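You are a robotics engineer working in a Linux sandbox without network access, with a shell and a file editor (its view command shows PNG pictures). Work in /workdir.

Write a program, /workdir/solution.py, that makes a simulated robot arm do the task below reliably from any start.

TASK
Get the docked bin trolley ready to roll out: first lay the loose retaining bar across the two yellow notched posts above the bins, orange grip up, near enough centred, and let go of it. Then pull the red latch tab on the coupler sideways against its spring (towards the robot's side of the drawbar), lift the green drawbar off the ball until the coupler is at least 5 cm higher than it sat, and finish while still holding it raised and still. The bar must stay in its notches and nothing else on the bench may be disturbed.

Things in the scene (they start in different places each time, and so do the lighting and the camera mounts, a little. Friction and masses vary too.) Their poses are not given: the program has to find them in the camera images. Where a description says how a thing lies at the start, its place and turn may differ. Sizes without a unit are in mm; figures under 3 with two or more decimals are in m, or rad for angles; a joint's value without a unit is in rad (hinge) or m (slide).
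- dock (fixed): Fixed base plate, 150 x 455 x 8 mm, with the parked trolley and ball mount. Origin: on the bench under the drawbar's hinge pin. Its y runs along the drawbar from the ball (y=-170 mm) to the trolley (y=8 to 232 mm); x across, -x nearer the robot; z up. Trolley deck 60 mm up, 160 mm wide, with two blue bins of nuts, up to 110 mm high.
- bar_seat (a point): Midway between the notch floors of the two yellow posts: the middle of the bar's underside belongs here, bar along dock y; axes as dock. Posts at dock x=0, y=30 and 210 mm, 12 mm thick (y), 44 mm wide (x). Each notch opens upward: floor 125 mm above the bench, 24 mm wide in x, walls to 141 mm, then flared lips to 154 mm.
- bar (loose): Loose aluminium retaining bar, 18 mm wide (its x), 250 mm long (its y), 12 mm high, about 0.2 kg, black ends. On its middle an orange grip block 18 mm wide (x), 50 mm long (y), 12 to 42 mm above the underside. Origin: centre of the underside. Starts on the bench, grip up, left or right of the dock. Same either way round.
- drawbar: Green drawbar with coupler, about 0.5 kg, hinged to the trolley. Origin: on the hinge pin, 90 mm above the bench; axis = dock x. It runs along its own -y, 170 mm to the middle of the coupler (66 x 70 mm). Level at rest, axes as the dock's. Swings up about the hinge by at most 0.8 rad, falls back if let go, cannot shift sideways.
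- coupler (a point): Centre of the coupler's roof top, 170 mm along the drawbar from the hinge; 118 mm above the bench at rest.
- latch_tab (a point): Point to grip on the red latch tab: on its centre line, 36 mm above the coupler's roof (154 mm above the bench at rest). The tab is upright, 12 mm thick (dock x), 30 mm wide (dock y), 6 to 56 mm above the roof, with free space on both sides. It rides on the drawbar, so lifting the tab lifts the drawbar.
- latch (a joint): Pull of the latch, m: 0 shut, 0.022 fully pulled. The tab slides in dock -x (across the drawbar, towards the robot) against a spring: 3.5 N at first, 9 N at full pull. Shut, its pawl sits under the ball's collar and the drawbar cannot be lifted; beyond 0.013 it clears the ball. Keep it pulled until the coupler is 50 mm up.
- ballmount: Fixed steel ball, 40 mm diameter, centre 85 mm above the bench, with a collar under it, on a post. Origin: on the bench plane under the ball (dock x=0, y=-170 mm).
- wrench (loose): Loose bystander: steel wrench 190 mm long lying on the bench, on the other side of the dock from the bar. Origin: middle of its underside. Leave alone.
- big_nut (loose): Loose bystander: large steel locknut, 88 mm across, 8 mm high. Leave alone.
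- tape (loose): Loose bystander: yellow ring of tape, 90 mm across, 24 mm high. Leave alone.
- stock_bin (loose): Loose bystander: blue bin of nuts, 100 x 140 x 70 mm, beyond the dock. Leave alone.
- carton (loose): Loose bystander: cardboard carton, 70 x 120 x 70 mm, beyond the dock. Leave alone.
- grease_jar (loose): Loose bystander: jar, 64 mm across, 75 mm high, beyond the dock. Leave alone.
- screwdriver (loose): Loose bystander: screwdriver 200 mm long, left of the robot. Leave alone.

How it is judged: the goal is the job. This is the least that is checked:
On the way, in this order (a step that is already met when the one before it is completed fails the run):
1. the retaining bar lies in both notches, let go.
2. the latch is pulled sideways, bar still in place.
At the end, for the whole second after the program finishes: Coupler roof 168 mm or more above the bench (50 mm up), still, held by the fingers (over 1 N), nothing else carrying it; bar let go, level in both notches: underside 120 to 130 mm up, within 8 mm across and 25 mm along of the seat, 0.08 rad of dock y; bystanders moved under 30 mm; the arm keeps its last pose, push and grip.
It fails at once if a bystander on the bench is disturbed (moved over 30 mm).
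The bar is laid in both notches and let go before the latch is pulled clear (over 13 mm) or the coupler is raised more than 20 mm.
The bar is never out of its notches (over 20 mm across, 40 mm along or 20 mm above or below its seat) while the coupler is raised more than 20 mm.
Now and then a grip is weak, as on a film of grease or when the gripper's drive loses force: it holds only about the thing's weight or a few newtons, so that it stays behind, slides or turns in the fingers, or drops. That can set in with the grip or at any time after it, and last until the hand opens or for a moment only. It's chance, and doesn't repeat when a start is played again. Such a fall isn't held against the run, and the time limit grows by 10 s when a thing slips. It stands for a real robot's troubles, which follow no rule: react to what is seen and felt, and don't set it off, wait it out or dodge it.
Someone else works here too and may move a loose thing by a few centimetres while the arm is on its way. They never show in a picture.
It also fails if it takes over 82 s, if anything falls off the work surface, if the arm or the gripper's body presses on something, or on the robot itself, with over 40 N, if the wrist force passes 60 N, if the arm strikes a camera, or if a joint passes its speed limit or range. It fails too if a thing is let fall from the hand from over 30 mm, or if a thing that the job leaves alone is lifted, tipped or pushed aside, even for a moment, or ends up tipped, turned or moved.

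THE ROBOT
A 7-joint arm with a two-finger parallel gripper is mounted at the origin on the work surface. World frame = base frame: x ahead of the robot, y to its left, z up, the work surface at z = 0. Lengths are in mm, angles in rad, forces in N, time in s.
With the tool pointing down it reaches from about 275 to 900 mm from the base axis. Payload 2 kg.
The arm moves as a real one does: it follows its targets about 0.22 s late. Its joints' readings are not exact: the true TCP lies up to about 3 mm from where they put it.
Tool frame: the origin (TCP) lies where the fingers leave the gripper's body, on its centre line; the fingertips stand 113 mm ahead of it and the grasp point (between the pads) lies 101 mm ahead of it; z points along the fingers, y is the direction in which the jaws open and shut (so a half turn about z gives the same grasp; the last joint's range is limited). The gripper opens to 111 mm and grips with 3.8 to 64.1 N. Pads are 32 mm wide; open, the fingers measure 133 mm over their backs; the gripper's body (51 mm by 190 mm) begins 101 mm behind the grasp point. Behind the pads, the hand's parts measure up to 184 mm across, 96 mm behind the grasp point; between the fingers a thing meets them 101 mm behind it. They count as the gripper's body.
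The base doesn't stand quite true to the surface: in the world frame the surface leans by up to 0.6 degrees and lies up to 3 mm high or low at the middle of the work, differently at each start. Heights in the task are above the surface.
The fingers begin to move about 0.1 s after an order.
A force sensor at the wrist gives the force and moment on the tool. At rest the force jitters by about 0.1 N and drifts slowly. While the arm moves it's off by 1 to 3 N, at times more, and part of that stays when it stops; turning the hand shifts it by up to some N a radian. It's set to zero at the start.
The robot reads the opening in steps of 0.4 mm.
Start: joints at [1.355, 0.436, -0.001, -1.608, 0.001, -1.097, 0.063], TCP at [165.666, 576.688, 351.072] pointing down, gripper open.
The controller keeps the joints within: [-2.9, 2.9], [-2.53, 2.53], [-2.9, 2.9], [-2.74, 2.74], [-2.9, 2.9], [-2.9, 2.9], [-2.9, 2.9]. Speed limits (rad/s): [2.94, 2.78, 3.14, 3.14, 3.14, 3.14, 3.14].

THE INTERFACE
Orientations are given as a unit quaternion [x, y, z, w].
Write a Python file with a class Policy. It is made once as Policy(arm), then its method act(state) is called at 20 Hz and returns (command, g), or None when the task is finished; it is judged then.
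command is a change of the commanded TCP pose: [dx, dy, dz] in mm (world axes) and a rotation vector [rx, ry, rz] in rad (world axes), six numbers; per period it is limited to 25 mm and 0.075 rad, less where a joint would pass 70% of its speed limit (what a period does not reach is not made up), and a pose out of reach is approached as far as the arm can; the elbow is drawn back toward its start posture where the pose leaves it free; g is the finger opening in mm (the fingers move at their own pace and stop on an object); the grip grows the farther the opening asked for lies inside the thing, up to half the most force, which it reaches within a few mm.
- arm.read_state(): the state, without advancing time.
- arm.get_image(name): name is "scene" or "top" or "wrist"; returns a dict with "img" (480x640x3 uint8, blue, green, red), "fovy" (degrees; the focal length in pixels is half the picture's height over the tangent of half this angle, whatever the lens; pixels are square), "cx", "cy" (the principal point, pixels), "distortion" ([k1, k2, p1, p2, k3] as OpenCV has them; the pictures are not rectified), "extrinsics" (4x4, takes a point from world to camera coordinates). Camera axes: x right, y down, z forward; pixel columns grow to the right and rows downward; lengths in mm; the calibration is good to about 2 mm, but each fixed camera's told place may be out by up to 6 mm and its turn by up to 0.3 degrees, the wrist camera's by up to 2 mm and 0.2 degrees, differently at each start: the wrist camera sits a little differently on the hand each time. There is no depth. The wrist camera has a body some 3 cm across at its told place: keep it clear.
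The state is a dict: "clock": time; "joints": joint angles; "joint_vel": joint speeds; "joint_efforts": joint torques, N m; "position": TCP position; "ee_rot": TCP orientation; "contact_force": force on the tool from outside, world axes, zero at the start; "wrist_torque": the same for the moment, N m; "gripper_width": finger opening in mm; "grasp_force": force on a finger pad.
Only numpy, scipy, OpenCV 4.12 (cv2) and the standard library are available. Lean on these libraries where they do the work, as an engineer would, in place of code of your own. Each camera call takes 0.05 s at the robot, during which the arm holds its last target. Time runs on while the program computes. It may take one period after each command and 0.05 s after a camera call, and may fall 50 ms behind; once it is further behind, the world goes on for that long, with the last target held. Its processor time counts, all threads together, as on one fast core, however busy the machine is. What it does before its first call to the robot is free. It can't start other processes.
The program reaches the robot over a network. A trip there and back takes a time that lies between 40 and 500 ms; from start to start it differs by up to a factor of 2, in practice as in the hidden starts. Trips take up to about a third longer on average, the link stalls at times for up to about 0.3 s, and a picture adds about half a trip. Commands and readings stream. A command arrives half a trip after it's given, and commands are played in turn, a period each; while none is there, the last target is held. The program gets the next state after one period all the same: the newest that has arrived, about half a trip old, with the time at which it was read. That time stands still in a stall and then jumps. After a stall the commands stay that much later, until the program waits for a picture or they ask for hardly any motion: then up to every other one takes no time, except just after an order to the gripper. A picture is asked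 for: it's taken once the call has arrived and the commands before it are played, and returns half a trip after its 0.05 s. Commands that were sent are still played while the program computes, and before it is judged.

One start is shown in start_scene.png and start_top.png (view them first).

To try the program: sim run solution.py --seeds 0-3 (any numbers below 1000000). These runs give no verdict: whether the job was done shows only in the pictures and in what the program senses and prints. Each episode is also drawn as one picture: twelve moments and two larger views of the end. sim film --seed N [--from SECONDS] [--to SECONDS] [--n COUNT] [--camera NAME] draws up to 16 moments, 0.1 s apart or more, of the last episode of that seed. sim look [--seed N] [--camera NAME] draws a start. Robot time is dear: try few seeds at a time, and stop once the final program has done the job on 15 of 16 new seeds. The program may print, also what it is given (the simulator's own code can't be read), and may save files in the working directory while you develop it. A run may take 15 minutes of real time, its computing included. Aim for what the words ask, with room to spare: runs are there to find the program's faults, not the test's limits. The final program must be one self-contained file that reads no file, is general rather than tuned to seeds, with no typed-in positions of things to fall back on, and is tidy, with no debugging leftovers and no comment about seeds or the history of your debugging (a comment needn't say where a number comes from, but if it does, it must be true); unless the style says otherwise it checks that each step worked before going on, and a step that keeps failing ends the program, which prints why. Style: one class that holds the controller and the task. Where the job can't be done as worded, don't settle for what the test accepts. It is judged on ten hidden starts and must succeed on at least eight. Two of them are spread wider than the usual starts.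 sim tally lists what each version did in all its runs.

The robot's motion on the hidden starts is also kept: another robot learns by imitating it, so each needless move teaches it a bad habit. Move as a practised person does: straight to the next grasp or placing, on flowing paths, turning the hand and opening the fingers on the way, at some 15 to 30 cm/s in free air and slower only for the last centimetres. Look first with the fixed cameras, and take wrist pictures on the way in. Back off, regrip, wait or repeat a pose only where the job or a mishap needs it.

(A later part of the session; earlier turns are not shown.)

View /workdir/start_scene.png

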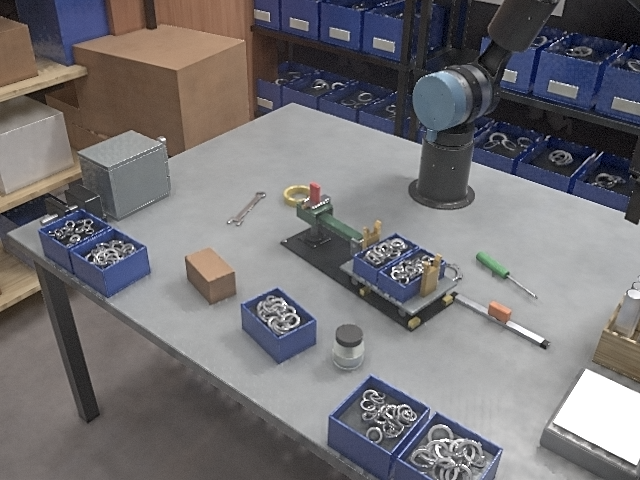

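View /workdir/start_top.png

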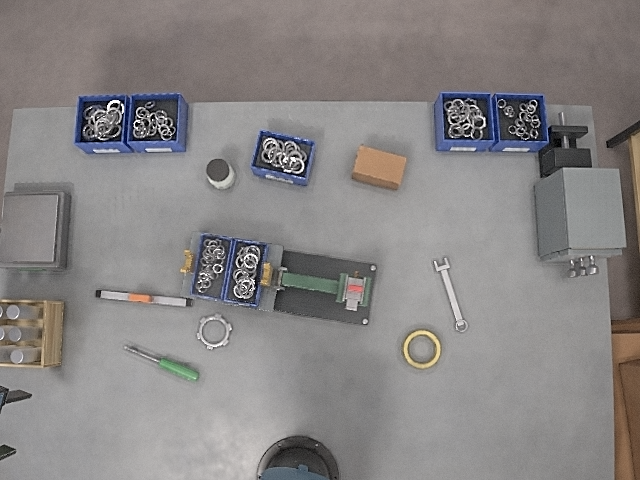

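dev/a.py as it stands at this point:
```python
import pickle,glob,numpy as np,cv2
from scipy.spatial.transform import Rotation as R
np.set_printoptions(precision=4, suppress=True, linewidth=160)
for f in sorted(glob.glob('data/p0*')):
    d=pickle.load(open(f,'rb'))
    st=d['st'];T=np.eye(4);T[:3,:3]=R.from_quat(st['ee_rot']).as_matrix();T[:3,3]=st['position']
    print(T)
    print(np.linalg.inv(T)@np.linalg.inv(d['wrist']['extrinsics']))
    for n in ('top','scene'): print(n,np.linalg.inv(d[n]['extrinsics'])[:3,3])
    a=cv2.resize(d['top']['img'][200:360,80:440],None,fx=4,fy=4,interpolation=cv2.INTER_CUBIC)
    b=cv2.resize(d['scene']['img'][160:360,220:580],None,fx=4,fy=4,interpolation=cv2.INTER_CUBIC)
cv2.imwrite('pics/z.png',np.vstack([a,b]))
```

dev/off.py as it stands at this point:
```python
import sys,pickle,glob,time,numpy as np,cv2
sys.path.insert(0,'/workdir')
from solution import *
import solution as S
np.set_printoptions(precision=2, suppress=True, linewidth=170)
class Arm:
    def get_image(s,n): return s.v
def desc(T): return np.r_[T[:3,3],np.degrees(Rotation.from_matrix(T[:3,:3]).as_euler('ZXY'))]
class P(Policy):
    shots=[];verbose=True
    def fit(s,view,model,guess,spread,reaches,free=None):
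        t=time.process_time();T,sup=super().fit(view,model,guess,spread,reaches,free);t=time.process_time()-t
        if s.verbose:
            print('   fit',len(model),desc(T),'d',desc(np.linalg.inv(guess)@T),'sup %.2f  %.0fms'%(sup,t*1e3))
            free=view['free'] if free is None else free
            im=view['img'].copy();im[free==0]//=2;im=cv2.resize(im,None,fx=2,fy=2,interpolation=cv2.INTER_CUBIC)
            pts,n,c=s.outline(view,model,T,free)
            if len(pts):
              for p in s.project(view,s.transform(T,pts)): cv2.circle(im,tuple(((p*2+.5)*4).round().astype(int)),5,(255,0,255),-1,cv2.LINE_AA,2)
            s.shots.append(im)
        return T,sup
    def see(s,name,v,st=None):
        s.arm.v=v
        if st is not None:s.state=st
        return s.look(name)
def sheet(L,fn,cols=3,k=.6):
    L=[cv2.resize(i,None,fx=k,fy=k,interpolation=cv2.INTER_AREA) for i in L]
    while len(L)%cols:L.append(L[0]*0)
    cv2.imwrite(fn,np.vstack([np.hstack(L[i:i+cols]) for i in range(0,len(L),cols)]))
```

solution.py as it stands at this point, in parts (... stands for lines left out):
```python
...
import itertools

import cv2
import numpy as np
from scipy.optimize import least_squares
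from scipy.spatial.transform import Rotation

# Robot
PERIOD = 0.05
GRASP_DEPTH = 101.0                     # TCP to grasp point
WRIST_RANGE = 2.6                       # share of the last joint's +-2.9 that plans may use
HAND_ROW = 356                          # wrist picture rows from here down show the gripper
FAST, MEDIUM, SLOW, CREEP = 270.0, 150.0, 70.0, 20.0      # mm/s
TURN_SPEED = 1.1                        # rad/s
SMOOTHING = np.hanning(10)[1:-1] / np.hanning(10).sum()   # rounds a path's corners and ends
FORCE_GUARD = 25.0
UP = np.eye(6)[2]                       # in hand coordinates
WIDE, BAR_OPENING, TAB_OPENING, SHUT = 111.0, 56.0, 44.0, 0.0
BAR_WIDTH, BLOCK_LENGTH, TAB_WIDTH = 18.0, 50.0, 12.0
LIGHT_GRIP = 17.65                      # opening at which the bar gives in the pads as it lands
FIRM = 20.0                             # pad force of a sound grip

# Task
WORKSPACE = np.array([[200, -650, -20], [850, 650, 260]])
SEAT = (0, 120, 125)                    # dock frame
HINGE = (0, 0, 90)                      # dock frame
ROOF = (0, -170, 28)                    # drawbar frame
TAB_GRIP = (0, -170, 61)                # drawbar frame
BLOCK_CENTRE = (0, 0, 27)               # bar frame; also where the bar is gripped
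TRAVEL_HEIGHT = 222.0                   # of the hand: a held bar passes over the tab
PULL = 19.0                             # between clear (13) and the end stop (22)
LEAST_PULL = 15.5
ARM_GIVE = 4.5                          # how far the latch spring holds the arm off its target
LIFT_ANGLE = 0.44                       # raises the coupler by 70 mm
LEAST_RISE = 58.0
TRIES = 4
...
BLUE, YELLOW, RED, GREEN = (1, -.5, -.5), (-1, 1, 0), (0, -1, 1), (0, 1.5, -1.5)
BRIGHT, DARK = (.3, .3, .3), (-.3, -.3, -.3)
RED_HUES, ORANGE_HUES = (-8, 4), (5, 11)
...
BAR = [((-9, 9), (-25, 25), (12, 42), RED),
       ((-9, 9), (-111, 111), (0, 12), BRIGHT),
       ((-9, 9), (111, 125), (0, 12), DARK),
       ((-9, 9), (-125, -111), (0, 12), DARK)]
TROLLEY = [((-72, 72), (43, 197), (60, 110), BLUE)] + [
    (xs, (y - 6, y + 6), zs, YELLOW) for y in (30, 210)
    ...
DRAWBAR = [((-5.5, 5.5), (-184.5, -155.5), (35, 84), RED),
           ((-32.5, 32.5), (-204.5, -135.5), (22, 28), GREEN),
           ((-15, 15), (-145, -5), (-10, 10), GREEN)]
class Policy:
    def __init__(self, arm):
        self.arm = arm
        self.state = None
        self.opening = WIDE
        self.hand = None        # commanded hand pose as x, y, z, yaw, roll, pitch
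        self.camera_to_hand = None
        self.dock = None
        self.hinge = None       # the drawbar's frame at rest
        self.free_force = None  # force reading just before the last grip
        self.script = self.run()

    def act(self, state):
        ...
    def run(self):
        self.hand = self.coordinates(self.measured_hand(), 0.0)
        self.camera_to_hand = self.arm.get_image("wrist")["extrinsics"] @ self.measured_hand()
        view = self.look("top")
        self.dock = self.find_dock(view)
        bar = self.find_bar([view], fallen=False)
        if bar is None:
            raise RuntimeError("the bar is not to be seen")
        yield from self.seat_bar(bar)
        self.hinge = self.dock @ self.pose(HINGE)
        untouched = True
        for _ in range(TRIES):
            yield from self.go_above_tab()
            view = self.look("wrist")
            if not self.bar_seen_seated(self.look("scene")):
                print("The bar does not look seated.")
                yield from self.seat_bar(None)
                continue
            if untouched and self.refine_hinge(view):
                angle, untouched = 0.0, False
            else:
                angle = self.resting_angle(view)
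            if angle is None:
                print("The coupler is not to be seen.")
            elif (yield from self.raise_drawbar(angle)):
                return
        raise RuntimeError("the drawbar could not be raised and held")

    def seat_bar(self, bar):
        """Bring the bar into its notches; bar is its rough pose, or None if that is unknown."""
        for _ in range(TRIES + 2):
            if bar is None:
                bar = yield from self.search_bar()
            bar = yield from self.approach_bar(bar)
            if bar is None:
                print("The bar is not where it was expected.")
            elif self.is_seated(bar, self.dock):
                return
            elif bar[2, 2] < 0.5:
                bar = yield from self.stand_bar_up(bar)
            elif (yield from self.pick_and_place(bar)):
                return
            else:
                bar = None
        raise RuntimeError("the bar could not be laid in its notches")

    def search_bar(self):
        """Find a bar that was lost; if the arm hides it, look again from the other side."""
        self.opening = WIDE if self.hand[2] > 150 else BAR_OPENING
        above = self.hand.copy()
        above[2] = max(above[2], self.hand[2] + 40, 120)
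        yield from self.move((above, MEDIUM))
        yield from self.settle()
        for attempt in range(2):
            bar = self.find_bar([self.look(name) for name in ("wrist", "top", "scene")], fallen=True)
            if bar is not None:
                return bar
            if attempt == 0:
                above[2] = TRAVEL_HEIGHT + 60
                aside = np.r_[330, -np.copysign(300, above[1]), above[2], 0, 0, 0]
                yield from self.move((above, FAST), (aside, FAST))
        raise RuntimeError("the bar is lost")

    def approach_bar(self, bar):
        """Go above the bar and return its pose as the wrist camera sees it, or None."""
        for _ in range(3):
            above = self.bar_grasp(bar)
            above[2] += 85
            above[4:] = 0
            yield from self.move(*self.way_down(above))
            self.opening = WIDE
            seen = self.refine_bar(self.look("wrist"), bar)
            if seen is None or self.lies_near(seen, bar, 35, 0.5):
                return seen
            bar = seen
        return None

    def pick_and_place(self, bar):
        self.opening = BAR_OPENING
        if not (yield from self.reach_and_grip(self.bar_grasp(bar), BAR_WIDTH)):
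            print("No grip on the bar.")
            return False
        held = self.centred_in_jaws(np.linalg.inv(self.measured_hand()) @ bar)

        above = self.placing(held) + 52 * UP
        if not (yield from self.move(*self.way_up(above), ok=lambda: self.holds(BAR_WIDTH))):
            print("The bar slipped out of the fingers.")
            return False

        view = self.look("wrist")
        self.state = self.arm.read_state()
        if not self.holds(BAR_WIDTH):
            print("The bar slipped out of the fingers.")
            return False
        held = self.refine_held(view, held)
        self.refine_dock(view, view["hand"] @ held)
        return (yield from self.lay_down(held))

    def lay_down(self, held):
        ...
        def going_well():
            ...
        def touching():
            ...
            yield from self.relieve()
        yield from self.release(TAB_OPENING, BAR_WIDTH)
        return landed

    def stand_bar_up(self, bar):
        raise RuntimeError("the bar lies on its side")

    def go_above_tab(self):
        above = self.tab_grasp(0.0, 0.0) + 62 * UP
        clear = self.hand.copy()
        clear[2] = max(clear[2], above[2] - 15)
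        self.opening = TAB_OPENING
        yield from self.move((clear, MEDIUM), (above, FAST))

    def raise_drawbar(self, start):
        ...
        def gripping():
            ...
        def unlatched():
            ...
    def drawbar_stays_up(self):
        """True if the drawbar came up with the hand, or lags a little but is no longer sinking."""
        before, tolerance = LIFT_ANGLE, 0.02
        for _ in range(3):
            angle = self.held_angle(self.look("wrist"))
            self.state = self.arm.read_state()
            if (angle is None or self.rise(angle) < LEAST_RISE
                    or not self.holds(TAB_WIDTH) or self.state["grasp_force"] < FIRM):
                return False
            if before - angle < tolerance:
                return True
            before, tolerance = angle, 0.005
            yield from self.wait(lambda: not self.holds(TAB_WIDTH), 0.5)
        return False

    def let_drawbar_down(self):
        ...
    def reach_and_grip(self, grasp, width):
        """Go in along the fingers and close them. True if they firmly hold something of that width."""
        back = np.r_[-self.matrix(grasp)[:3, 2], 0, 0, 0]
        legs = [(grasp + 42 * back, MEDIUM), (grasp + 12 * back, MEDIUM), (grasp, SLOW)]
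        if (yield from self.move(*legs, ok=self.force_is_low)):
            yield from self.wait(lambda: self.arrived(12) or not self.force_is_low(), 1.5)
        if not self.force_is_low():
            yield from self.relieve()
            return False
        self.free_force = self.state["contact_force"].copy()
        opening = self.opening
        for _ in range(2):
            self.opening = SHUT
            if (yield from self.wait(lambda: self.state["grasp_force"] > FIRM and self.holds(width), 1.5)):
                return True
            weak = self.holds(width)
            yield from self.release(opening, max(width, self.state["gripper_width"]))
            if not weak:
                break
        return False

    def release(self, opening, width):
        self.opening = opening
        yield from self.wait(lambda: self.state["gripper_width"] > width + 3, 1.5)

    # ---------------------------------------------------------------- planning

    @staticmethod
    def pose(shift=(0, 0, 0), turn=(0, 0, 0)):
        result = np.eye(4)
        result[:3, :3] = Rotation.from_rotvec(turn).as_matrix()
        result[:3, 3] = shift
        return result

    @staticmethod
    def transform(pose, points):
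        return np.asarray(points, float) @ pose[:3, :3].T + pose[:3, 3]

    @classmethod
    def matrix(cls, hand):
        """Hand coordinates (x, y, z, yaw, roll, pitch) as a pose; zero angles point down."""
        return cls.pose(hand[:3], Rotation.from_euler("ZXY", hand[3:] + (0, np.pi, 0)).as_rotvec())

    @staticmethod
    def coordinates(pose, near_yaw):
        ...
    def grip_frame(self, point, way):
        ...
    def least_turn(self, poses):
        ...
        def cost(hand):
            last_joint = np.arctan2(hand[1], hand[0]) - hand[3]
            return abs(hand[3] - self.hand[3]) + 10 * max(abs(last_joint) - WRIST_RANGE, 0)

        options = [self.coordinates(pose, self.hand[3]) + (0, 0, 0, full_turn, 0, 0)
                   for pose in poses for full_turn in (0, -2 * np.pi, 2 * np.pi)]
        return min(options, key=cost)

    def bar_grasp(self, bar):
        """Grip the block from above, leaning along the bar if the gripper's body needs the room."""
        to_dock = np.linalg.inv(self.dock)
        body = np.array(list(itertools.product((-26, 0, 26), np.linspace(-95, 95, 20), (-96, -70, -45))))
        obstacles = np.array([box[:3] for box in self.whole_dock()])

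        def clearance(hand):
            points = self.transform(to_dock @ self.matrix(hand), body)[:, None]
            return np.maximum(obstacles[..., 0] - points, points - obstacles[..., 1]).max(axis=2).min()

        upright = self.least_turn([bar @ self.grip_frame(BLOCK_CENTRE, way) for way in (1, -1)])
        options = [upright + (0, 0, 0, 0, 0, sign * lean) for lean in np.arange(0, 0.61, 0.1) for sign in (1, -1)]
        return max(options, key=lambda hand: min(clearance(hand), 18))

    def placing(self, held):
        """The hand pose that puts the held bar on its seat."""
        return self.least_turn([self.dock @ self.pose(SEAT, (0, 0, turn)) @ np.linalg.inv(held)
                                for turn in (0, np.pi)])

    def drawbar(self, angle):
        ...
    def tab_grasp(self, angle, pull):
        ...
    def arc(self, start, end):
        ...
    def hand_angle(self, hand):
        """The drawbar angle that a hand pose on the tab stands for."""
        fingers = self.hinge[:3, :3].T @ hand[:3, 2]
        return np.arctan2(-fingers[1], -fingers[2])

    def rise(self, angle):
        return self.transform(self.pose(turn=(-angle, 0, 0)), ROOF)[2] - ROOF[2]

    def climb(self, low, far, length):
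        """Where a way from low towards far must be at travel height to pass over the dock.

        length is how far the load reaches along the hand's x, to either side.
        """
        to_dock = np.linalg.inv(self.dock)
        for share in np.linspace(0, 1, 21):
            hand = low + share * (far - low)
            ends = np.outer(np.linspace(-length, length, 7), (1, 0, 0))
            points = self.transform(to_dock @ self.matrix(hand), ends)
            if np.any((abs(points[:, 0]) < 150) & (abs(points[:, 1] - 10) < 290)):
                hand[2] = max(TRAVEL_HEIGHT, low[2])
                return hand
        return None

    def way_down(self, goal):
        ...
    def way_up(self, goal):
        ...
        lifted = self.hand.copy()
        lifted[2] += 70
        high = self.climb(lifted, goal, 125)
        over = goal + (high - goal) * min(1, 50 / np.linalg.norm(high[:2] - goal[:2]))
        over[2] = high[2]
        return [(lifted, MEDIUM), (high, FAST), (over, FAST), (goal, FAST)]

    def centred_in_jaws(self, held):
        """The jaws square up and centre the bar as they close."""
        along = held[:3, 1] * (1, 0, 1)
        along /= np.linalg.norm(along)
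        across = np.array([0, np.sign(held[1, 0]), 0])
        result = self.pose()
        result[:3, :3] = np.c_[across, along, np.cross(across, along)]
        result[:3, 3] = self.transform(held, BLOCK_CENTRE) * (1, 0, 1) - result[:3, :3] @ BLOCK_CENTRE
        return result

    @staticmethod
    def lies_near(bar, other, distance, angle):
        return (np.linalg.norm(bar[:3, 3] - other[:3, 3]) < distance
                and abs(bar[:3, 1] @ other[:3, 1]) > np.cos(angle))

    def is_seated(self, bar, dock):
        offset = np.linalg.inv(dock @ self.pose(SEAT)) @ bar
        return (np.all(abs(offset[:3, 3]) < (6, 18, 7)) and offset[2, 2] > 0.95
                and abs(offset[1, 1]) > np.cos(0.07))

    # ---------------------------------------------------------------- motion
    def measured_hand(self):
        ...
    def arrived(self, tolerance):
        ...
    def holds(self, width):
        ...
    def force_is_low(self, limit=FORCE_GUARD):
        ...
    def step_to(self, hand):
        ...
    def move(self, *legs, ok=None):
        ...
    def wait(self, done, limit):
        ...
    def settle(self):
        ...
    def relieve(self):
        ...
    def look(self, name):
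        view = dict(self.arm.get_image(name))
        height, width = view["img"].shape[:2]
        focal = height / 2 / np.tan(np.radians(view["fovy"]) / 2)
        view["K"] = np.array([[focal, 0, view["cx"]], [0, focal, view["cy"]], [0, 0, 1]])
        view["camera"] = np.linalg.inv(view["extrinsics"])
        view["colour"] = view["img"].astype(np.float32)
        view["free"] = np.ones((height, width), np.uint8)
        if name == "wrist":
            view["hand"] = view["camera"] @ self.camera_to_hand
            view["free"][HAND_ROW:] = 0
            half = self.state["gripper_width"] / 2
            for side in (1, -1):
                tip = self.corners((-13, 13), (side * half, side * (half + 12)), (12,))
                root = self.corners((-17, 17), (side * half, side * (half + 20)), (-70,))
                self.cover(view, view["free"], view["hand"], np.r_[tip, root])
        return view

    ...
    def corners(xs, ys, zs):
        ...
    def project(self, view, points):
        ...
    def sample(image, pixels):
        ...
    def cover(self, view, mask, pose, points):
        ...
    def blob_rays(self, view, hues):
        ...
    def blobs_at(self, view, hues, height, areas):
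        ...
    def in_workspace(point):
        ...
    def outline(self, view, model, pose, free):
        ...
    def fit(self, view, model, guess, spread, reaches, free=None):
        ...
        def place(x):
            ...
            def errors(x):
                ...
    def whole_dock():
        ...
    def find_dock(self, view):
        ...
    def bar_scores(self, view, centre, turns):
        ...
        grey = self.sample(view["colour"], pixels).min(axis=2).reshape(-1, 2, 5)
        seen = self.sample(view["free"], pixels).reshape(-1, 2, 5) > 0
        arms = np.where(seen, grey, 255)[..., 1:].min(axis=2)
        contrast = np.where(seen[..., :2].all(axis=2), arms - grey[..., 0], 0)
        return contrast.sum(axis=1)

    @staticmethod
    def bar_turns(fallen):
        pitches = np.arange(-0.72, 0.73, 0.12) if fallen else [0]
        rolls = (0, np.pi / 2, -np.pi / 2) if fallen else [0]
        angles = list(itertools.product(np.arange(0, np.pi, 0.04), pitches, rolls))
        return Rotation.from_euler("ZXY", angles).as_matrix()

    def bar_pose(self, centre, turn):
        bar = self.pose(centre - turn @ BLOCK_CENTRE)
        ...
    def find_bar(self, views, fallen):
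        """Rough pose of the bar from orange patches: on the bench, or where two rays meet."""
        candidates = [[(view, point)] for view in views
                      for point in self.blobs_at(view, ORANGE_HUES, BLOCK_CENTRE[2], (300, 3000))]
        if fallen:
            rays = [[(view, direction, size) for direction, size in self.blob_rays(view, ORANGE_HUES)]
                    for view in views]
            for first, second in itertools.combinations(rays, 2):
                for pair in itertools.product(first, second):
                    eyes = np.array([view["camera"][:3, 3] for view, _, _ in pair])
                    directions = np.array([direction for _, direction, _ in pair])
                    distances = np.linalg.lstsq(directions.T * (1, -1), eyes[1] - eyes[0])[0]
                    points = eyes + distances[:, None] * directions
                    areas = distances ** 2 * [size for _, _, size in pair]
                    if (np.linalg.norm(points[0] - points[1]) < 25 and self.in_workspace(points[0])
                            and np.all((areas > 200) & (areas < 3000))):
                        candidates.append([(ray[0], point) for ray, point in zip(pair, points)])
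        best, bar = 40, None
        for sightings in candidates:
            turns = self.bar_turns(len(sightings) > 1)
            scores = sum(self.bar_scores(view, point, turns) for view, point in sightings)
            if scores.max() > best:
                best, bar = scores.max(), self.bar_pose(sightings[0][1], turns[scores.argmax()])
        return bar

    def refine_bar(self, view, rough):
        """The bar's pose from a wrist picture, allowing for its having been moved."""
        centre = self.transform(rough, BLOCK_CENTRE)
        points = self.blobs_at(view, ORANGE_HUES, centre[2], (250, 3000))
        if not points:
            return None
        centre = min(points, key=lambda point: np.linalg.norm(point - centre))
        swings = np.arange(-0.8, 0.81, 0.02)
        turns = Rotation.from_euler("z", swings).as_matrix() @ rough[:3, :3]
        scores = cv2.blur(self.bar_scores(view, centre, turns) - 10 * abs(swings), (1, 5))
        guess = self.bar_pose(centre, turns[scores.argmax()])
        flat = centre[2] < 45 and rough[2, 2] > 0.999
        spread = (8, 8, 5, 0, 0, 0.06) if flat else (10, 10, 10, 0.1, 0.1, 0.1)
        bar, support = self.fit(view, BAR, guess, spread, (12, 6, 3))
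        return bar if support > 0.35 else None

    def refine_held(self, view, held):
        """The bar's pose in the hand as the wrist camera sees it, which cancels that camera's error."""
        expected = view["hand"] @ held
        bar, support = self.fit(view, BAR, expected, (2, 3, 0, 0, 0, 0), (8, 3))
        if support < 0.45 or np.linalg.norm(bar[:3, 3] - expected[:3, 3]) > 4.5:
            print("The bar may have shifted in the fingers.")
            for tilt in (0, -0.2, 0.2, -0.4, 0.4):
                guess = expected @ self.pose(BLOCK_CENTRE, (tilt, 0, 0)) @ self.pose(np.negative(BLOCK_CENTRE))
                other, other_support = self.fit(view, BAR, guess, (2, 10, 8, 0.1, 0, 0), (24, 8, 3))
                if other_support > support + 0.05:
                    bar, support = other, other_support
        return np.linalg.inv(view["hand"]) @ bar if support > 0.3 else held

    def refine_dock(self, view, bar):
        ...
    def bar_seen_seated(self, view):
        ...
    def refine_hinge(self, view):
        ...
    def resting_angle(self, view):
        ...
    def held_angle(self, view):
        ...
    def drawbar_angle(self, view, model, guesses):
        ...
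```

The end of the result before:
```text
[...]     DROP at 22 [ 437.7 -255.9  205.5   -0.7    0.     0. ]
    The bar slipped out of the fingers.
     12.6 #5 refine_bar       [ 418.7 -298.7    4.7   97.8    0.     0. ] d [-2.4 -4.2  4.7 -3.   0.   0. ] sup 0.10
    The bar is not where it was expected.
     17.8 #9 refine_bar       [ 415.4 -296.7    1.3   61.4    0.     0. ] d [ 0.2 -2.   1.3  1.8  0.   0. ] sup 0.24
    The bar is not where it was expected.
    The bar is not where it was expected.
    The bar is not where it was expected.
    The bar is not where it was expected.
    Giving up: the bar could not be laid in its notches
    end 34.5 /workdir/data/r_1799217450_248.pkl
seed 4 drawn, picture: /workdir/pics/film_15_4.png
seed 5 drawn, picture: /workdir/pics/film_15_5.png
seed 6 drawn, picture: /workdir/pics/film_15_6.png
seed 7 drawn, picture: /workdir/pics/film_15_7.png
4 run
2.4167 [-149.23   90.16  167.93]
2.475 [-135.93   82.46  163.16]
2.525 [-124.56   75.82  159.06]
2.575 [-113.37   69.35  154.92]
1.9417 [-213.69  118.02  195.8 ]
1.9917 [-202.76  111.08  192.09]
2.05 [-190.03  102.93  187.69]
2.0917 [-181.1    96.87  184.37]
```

```bash
cd /workdir/dev; python3 - <<'E'
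from off import *
L=[]
for f in ('r_1799217420_752','r_1799217444_224','r_1799217421_14','r_1799217450_248'):
    d=pickle.load(open('../data/%s.pkl'%f,'rb'));L+=[p[1]['img'] for p in d['pics'][2:6]]
sheet(L,'../pics/z.png',4,.85)
E
```

View /workdir/pics/z.png

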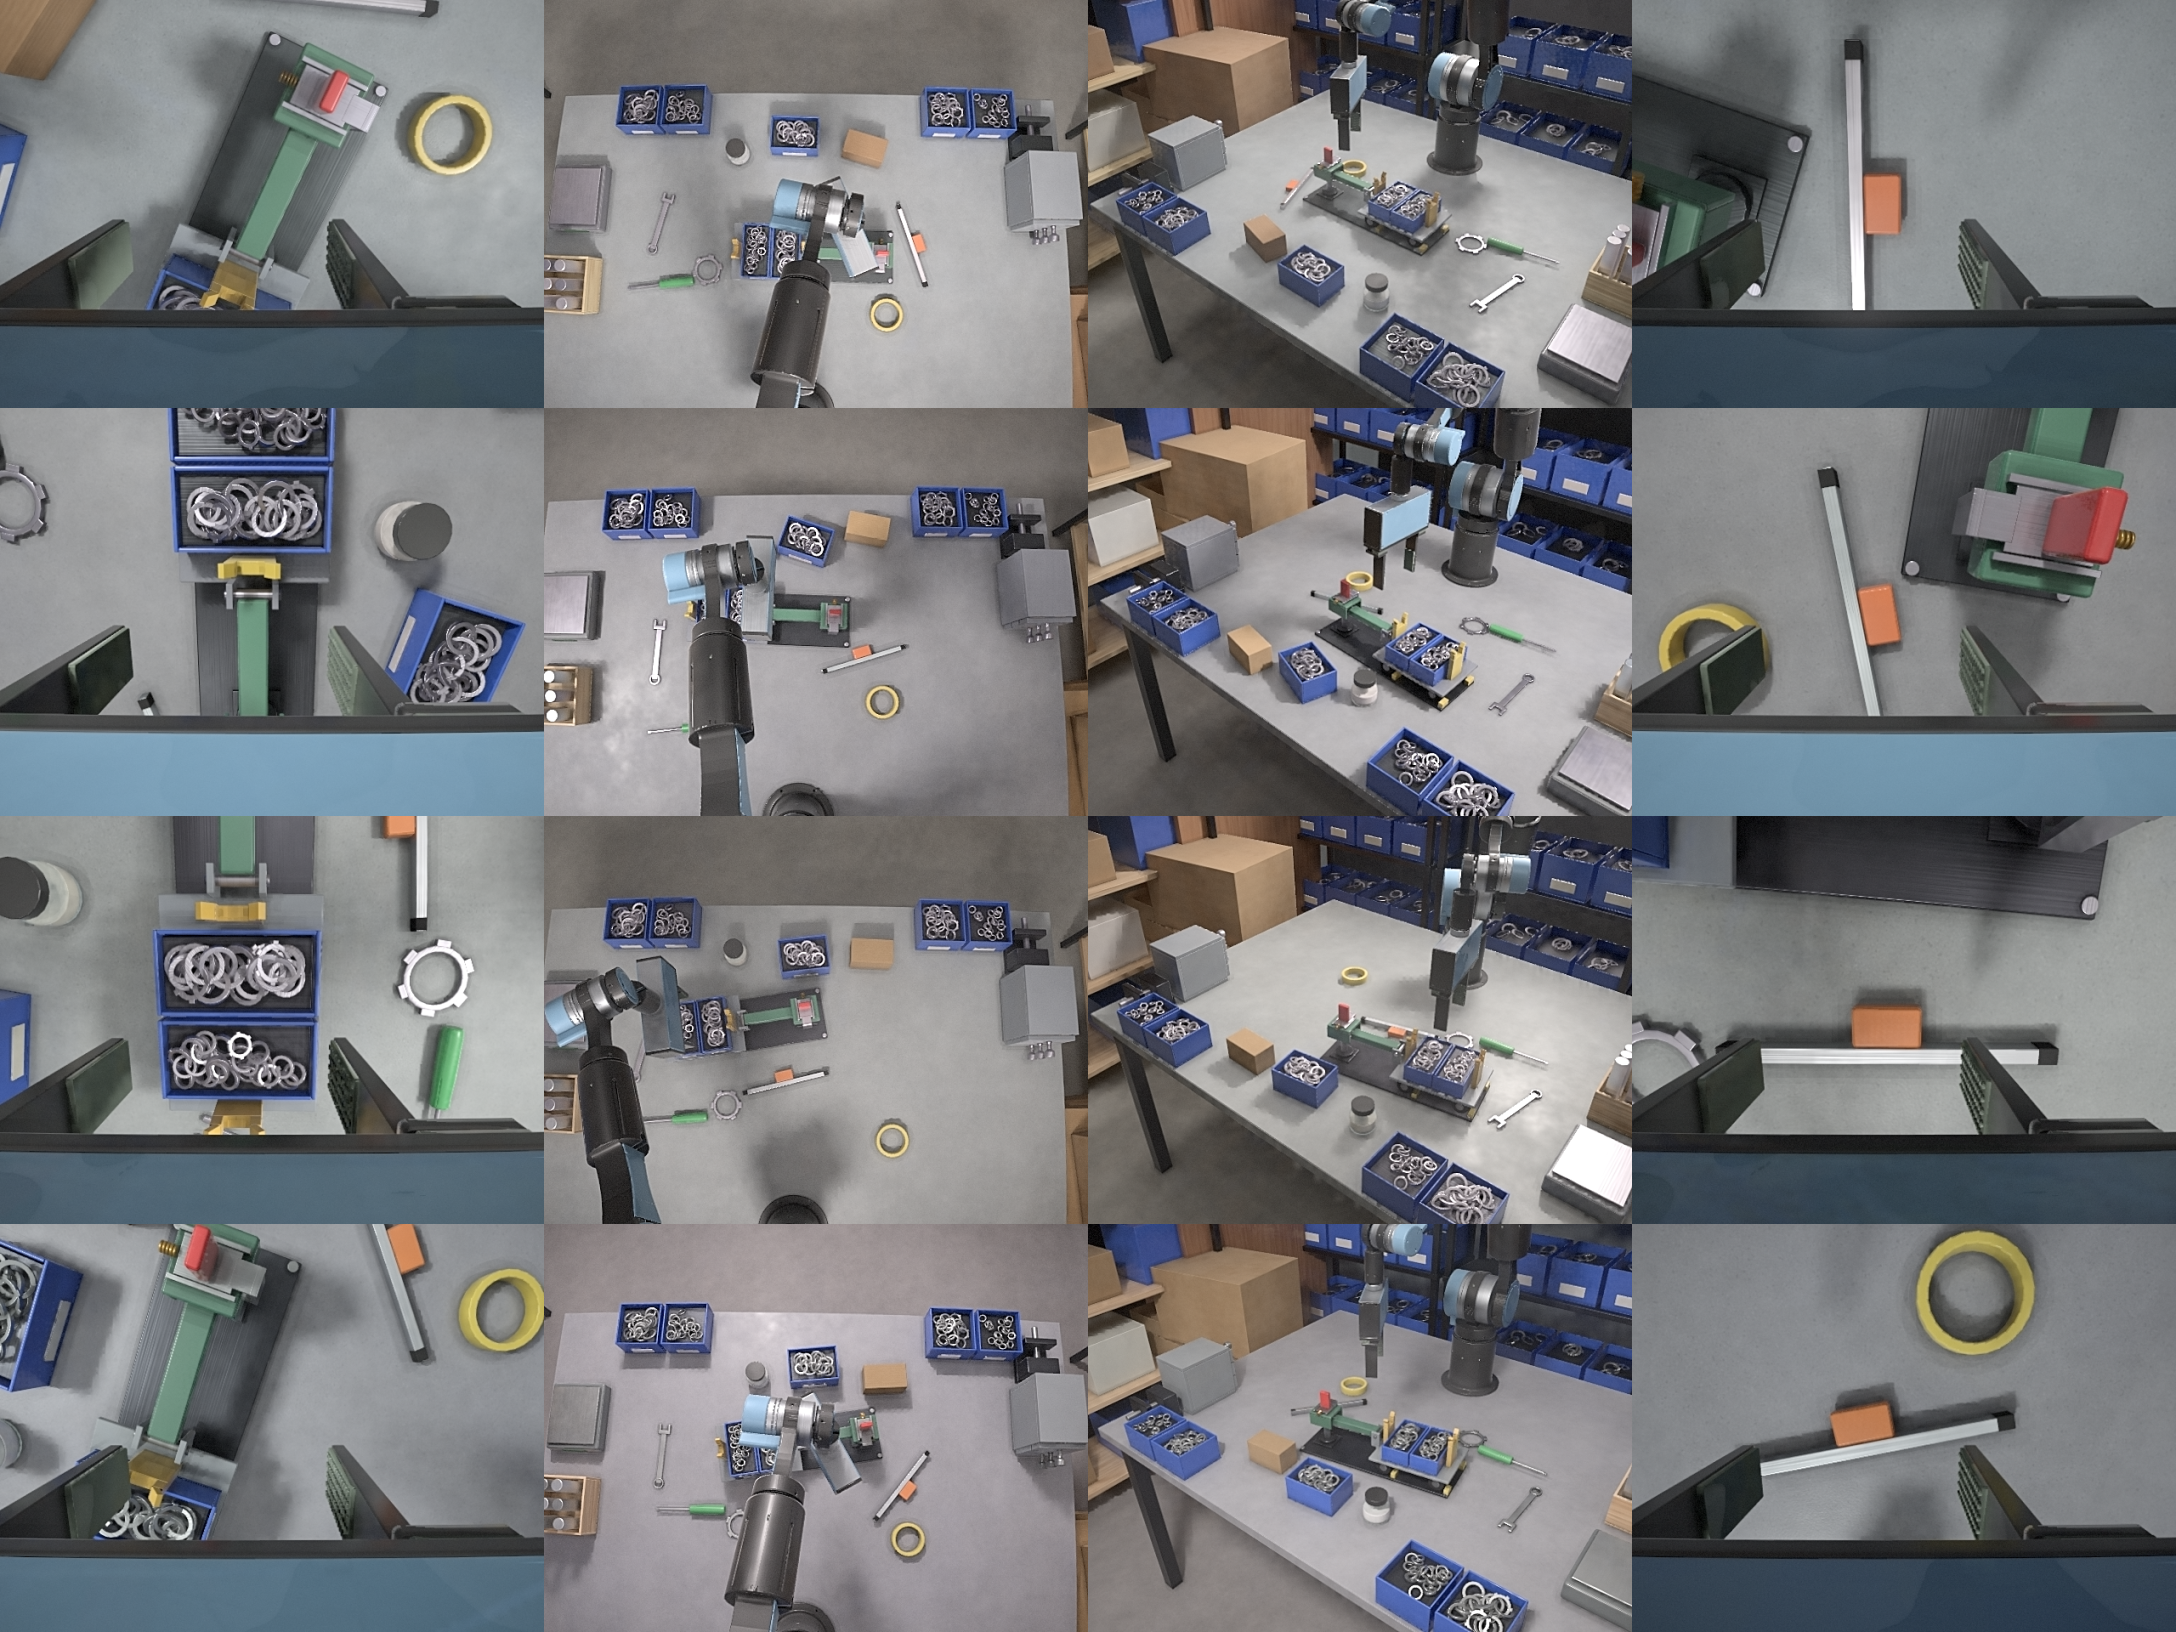

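```bash
cd /workdir; python3 - <<'E'
exec(open('dev/ed.py').read())
rep("WIDE, BAR_OPENING, TAB_OPENING, SHUT = 111.0, 56.0, 44.0, 0.0","WIDE, BLOCK_OPENING, BAR_OPENING, TAB_OPENING, SHUT = 111.0, 76.0, 56.0, 44.0, 0.0")
between("LIGHT_GRIP =","FIRM =","LIGHT_SQUEEZE = 0.35                    # a grip this far inside a thing lets it give as it lands\n")
rep("TRAVEL_HEIGHT =","""PINCH_POINT = (15.5, 0, 31)             # bar frame, x up: where a bar on its side is gripped
MOST_LEAN = 0.75                        # of the hand, while it rolls such a bar upright
LEAST_ROLL = 1.2                        # from here on the bar settles onto its underside
TRAVEL_HEIGHT =""")
rep('''        self.dock = None
''','''        self.overview = None    # the top picture at the start
        self.home = None        # where the bar lay at the start
        self.dock = None
''')
rep('''        view = self.look("top")
        self.dock = self.find_dock(view)
        bar = self.find_bar([view], fallen=False)
        if bar is None:
            raise RuntimeError("the bar is not to be seen")
        yield from self.seat_bar(bar)
''','''        self.overview = self.look("top")
        self.dock = self.find_dock(self.overview)
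        self.home = self.find_bar([self.overview], fallen=False)
        yield from self.seat_bar(self.home)
''')
between("    def seat_bar","    def pick_and_place",'''    def seat_bar(self, bar):
        """Bring the bar into its notches; bar is its rough pose, or None if that is unknown."""
        for _ in range(2 * TRIES):
            if bar is None:
                bar = yield from self.search_bar()
            bar = yield from self.approach_bar(bar)
            if bar is None:
                print("The bar is not where it was expected.")
            elif self.is_seated(bar, self.dock):
                return
            elif self.on_its_side(bar):
                print("The bar lies on its side.")
                bar = yield from self.stand_bar_up(bar)
            elif (yield from self.pick_and_place(bar)):
                return
            else:
                bar = None
        raise RuntimeError("the bar could not be laid in its notches")

    def search_bar(self):
        """Find a bar that was lost; if the arm hides it, look again from further off."""
        above = self.hand.copy()
        above[2] = max(above[2], 120)
        yield from self.move((self.raised_clear(above), MEDIUM))
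        self.opening = WIDE
        yield from self.settle()
        bar = self.find_bar([self.look(name) for name in CAMERAS], fallen=True)
        if bar is None:
            above[2] = TRAVEL_HEIGHT + 80
            aside = np.r_[above[:3] - (0, np.copysign(350, above[1]), 0), above[3] / 2, 0, 0]
            yield from self.move((above, FAST), (aside, FAST))
            bar = self.find_bar([self.look(name) for name in CAMERAS], fallen=True)
        if bar is None:
            raise RuntimeError("the bar is not to be seen")
        return bar

    def approach_bar(self, bar):
        """Go above the bar and return its pose as the wrist camera sees it, or None."""
        for _ in range(3):
            above = (self.side_grasp(bar) if self.on_its_side(bar) else self.bar_grasp(bar)) + 85 * UP
            above[4:] = 0
            self.opening = WIDE
            yield from self.move(*self.way(self.hand, self.raised_clear(above)))
            view = self.look("wrist")
            seen = self.refine_bar(view, bar)
            if seen is None:
                return None
            if self.lies_near(seen, self.dock @ self.pose(SEAT), 40, 0.15):
                self.refine_dock(view, seen)
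            if self.lies_near(seen, bar, 55, 0.5):
                return seen
            bar = seen
        return None

''')
rep('''        if not (yield from self.move(*self.way_up(above), ok=lambda: self.holds(BAR_WIDTH))):
            print("The bar slipped out of the fingers.")
            return False

        view = self.look("wrist")
        self.state = self.arm.read_state()
        if not self.holds(BAR_WIDTH):
''','''        view = (yield from self.carry(held, above, BAR_WIDTH)) and self.look("wrist")
        if not (view and self.holds(BAR_WIDTH)):
''')
between("        return (yield from self.lay_down(held))","    def go_above_tab",'''        landed = yield from self.set_down(self.placing(held) - 1.5 * UP, BAR_WIDTH, TAB_OPENING)
        if not landed:
            print("The bar did not go into the notches freely.")
        return landed

    def stand_bar_up(self, bar):
        """Pinch the block by its ends and roll the bar upright over a free place.

        Where there is no room to lean the hand, the bar is only moved to that place.
        Returns where the bar should now lie, or None.
        """
        grasp = self.side_grasp(bar)
        self.opening = BLOCK_OPENING
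        if not (yield from self.reach_and_grip(grasp, BLOCK_LENGTH)):
            print("No grip on the bar.")
            return None
        held = np.linalg.inv(self.measured_hand()) @ bar
        lean = np.arcsin(np.clip(-held[2, 2], -1, 1))
        roll = min(lean + MOST_LEAN, np.pi / 2)
        if roll < LEAST_ROLL:
            roll = 0.0
        tip = np.sign(bar[2, 0]) * (roll - np.pi / 2)
        tipped = self.pose(turn=(0, tip, 0))
        tipped[2, 3] = 5 - self.transform(tipped, self.corners((-9, 9), (0,), (0, 42)))[:, 2].min()
        places = [place @ self.pose(turn=(0, 0, turn)) @ tipped
                  for place in self.free_places() for turn in (0, np.pi)]
        goal = self.roomiest([self.least_turn([place @ np.linalg.inv(held)]) for place in places])
        if not ((yield from self.carry(held, goal + 50 * UP, BLOCK_LENGTH))
                and (yield from self.set_down(goal, BLOCK_LENGTH, BLOCK_OPENING))):
            print("The bar slipped out of the fingers.")
            return None
        yield from self.move((self.backed_off(goal, 45), MEDIUM))
        return self.matrix(goal) @ held @ self.pose(turn=(0, -tip if roll else 0, 0))

    def carry(self, held, goal, width):
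        """Lift the bar and take it to a goal. False if it is lost on the way."""
        lifted = self.hand + 70 * UP
        legs = [(lifted, MEDIUM)] + self.way(lifted, goal, load=125 * held[:3, 1])
        return (yield from self.move(*legs, ok=lambda: self.holds(width)))

    def set_down(self, goal, width, opening):
        """Lower the bar, easing the grip on the way, and let go. True if it got there freely."""
        def going_well():
            if self.hand[2] < goal[2] + 18:
                self.opening = width - LIGHT_SQUEEZE
            return self.holds(width) and self.force_is_low()

        def landed():
            return (self.state["contact_force"][2] > self.free_force[2] + 3
                    or self.measured_hand()[2, 3] < goal[2] + 3)

        legs = [(goal + 38 * UP, SLOW), (goal + 4 * UP, SLOW), (goal, CREEP)]
        freely = yield from self.move(*legs, ok=going_well)
        yield from self.wait(landed, 1.0) if freely else self.relieve()
        yield from self.release(opening, width)
        return freely

''')
rep('''            self.state = self.arm.read_state()
            if (angle''','''            if (angle''')
rep('''        height, width = view["img"].shape[:2]
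''','''        self.state = self.arm.read_state()
        height, width = view["img"].shape[:2]
''')
rep('''        back = np.r_[-self.matrix(grasp)[:3, 2], 0, 0, 0]
        legs = [(grasp + 42 * back, MEDIUM), (grasp + 12 * back, MEDIUM), (grasp, SLOW)]
''','''        legs = [(self.backed_off(grasp, 42), MEDIUM), (self.backed_off(grasp, 12), MEDIUM), (grasp, SLOW)]
''')
between("    def bar_grasp","    def placing",'''    def backed_off(self, hand, distance):
        return hand - np.r_[distance * self.matrix(hand)[:3, 2], 0, 0, 0]

    def clearance(self, hand, opening):
        """How far the fingers, the gripper's body, the camera and the wrist stay from the dock."""
        finger = opening / 2 + 12
        parts = [self.corners((-16, 16), (-finger, finger), np.linspace(12, -90, 5)),
                 self.corners((-26, 0, 26), np.linspace(-95, 95, 14), np.linspace(-96, -190, 5)),
                 self.corners((-45, 45), (-45, 0, 45), (-220, -250, -280)),
                 self.corners(*[(-15, 15)] * 3) + np.linalg.inv(self.camera_to_hand)[:3, 3]]
        points = self.transform(np.linalg.inv(self.dock) @ self.matrix(hand), np.vstack(parts))[:, None]
        solids = np.array([(xs, ys, (0, zs[1])) for xs, ys, zs, _ in self.whole_dock()] + [DECK])
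        return np.maximum(solids[..., 0] - points, points - solids[..., 1]).max(axis=2).min()

    def roomiest(self, hands, opening=BLOCK_OPENING):
        """The first of some hand poses with room enough, and reach, or else the best."""
        def room(hand):
            wrist = np.linalg.norm(self.backed_off(hand, 330)[:2])
            twist = abs(np.arctan2(hand[1], hand[0]) - hand[3])
            return min(self.clearance(hand, opening), ROOM, wrist - 280, 100 * (WRIST_RANGE - twist) + ROOM)

        return max(hands, key=room)

    def raised_clear(self, hand):
        while self.clearance(hand, WIDE) < ROOM:
            hand = hand + 10 * UP
        return hand

    def bar_grasp(self, bar):
        """Grip the block from above, leaning along the bar if the gripper's body needs the room."""
        upright = self.least_turn([bar @ self.grip_frame(BLOCK_CENTRE, way) for way in (1, -1)])
        leans = [sign * lean for lean in np.arange(0, 0.61, 0.1) for sign in (1, -1)]
        return self.roomiest([upright + (0, 0, 0, 0, 0, lean) for lean in leans], BAR_OPENING)

    def side_grasp(self, bar):
        """Pinch the block of a bar on its side, leaning over its top as far as there is room."""
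        upper = np.sign(bar[2, 0])
        hands = []
        for lean in np.linspace(MOST_LEAN, 0, 6):
            fingers = -np.array([upper * np.cos(lean), 0, np.sin(lean)])
            pair = []
            for way in (1, -1):
                frame = self.pose(np.multiply(PINCH_POINT, (upper, 1, 1)))
                frame[:3, :3] = np.c_[np.cross((0, way, 0), fingers), (0, way, 0), fingers]
                pair.append(self.least_turn([bar @ frame]))
            hands += sorted(pair, key=lambda hand: abs(hand[3] - self.hand[3]))
        return self.roomiest(hands)

    def free_places(self):
        """Poses for the bar on bare bench about its first place, the barest first."""
        view = self.overview
        edges = cv2.Canny(cv2.blur(view["img"], (3, 3)), 30, 60)
        self.cover(view, edges, self.home, self.corners((-25, 25), (-140, 140), (0, 42)))
        crowding = np.exp(-cv2.distanceTransform(255 - edges, cv2.DIST_L2, 3) / 6)
        footprint = self.corners(np.linspace(-180, 180, 13), np.linspace(-130, 130, 9), (0,))
        weights = np.where(abs(footprint[:, 0]) < 40, 6, 1)
        places = [self.pose(self.home[:3, 3] + shift, (0, 0, yaw))
                  for shift in self.corners(*[np.linspace(-120, 120, 7)] * 2, (0,))
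                  for yaw in np.arange(0, np.pi, np.pi / 8)]
        places = [place for place in places if 420 < np.linalg.norm(place[:2, 3]) < 720]
        pixels = self.project(view, [self.transform(place, footprint) for place in places])
        return [places[index] for index in np.argsort(self.sample(crowding, pixels) @ weights)[:12]]

''')
between("    def climb(","    def centred_in_jaws",'''    def way(self, start, goal, load=(0, 0, 0)):
        """Legs from start to goal, at travel height where the dock is in between.

        load is the held bar's half length, as a vector in the hand frame.
        """
        to_dock = np.linalg.inv(self.dock)
        ends = np.outer(np.linspace(-1, 1, 7), load)
        over = []
        for hand in np.linspace(start, goal, 25):
            points = self.transform(to_dock @ self.matrix(hand), ends)
            if np.any((abs(points[:, 0]) < 150) & (abs(points[:, 1] - 10) < 290)):
                over.append(hand + max(TRAVEL_HEIGHT - hand[2], 0) * UP)
        if not over or np.linalg.norm(goal[:2] - start[:2]) < 25:
            return [(goal, FAST)]
        return [(over[0], FAST), (over[-1], FAST), (goal, FAST)]

''')
rep('''    def is_seated(''','''    @staticmethod
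    def on_its_side(bar):
        return abs(bar[2, 0]) > bar[2, 2]

    def is_seated(''')
rep("FORCE_GUARD = 25.0\n","FORCE_GUARD = 25.0\nROOM = 18.0                             # clearance that is enough around the hand\n")
rep("PERIOD = 0.05\n",'PERIOD = 0.05\nCAMERAS = ("wrist", "top", "scene")\n')
rep("HINGE = (0, 0, 90) ","DECK = ((-80, 80), (8, 232), (0, 60))   # dock frame\nHINGE = (0, 0, 90) ")
rep('''    def bar_turns(fallen):
        pitches = np.arange(-0.72, 0.73, 0.12) if fallen else [0]
''','''    def bar_turns(fallen, sloping):
        pitches = np.arange(-0.72, 0.73, 0.12) if sloping else [0]
''')
rep("self.bar_turns(len(sightings) > 1)","self.bar_turns(fallen, sloping=len(sightings) > 1)")
between("    def refine_bar","    def refine_held",'''    def refine_bar(self, view, rough):
        """The bar's pose from a wrist picture, allowing for its having been moved; or None."""
        expected = self.transform(rough, BLOCK_CENTRE)
        options = [(expected[2], rough[:3, :3], (10, 10, 10, 0.1, 0.1, 0.1))]
        if expected[2] < 50:
            yaw = np.arctan2(-rough[0, 1], rough[1, 1])
            if self.on_its_side(rough):
                turn = Rotation.from_euler("ZY", (yaw, -np.sign(rough[2, 0]) * np.pi / 2)).as_matrix()
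                options.insert(0, (BAR_WIDTH / 2, turn, (5, 8, 8, 0.06, 0, 0)))
            else:
                options.insert(0, (BLOCK_CENTRE[2], Rotation.from_euler("Z", yaw).as_matrix(), (8, 8, 5, 0, 0, 0.06)))
        swings = np.arange(-0.8, 0.81, 0.02)
        best, bar = 0.35, None
        for height, turn, spread in options:
            points = self.blobs_at(view, ORANGE_HUES, height, (250, 3000))
            if points and best < 0.5:
                centre = min(points, key=lambda point: np.linalg.norm(point - expected))
                turns = Rotation.from_euler("z", swings[:, None]).as_matrix() @ turn
                scores = cv2.blur(self.bar_scores(view, centre, turns) - 10 * abs(swings), (1, 5))
                fitted, support = self.fit(view, BAR, self.bar_pose(centre, turns[scores.argmax()]), spread, (12, 6, 3))
                if support > best:
                    best, bar = support, fitted
        return bar

''')
save()
E
cd dev; cat > t7.py <<'E'
from off import *
for f in ('r_1799217420_752','r_1799217444_224','r_1799217421_14','r_1799217450_248'):
    d=pickle.load(open('../data/%s.pkl'%f,'rb'))
    p=P(Arm());p.camera_to_hand=d['c2h'];p.dock=d['dock'];p.arm.read_state=lambda:p.state
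    V=[p.see(n,v,st) for n,v,st,_ in d['pics'][:6]]
    p.overview=V[0];p.home=p.find_bar(V[:1],False);p.hand=d['log'][d['pics'][2][3]][1]
    t=time.time();b=p.find_bar(V[2:5],True);print(desc(b),time.time()-t)
    b=p.refine_bar(V[5],b);g=p.side_grasp(b);print('grasp',g,p.clearance(g,76))
    t=time.time();F=p.free_places();print(time.time()-t)
    im=V[0]['img'].copy()
    for T in F[:4]:
        cv2.polylines(im,[p.project(V[0],p.transform(T,[(-180,-130,0),(180,-130,0),(180,130,0),(-180,130,0)])).astype(np.int32)],True,(0,255,0))
        cv2.polylines(im,[p.project(V[0],p.transform(T,[(0,-125,0),(0,125,0)])).astype(np.int32)],True,(0,0,255))
    P.shots.append(cv2.resize(im,None,fx=2,fy=2))
sheet(P.shots,'../pics/z.png',4,.42)
E
sed -i 's/^class Arm:/class Arm:\n    def read_state(s): return s.st/; s/        if st is not None:s.state=st/        if st is not None:s.state=st\n        s.arm.st=s.state/' off.py; python3 t7.py
```

View /workdir/pics/z.png

```text
[ 468.87 -310.05   17.47  110.01    0.    -90.  ] 0.09211421012878418
   fit 4 [ 475.54 -312.64    6.42  108.3     0.    -90.  ] d [-2.58 -0.21  0.22 -0.   -0.57 -0.  ] sup 0.74  35ms
grasp [ 485.27 -342.07   21.92   -1.25    0.     -0.75] 63.45249639352147
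0.044591665267944336
[ 433.47 -191.4    27.     16.04    0.     90.  ] 0.0289461612701416
   fit 4 [ 437.5  -194.45    0.96   16.16    0.     90.  ] d [ 8.04 -0.21 -0.27 -0.    1.03  0.  ] sup 0.77  35ms
grasp [ 467.27 -185.83   16.46    0.28    0.     -0.15] 18.051040645019327
0.03787350654602051
[396.35  29.64  -9.2   16.04   6.88  90.  ] 0.09921503067016602
   fit 4 [407.25  22.87  10.51  14.24   0.    90.  ] d [-1.51 -0.54  1.38 -0.   -0.49  0.  ] sup 0.71  21ms
grasp [437.3   30.5   26.01   0.25   0.    -0.45] 24.657165903594375
0.03394627571105957
[ 428.14 -271.56   27.     52.71    0.    -90.  ] 0.016388654708862305
   fit 4 [ 431.89 -273.53    4.08   52.48    0.    -90.  ] d [-4.92  3.49  0.76 -0.    0.91 -0.  ] sup 0.62  21ms
grasp [ 413.01 -298.11   19.58   -2.23    0.     -0.75] 97.62163035078174
0.02885293960571289
```

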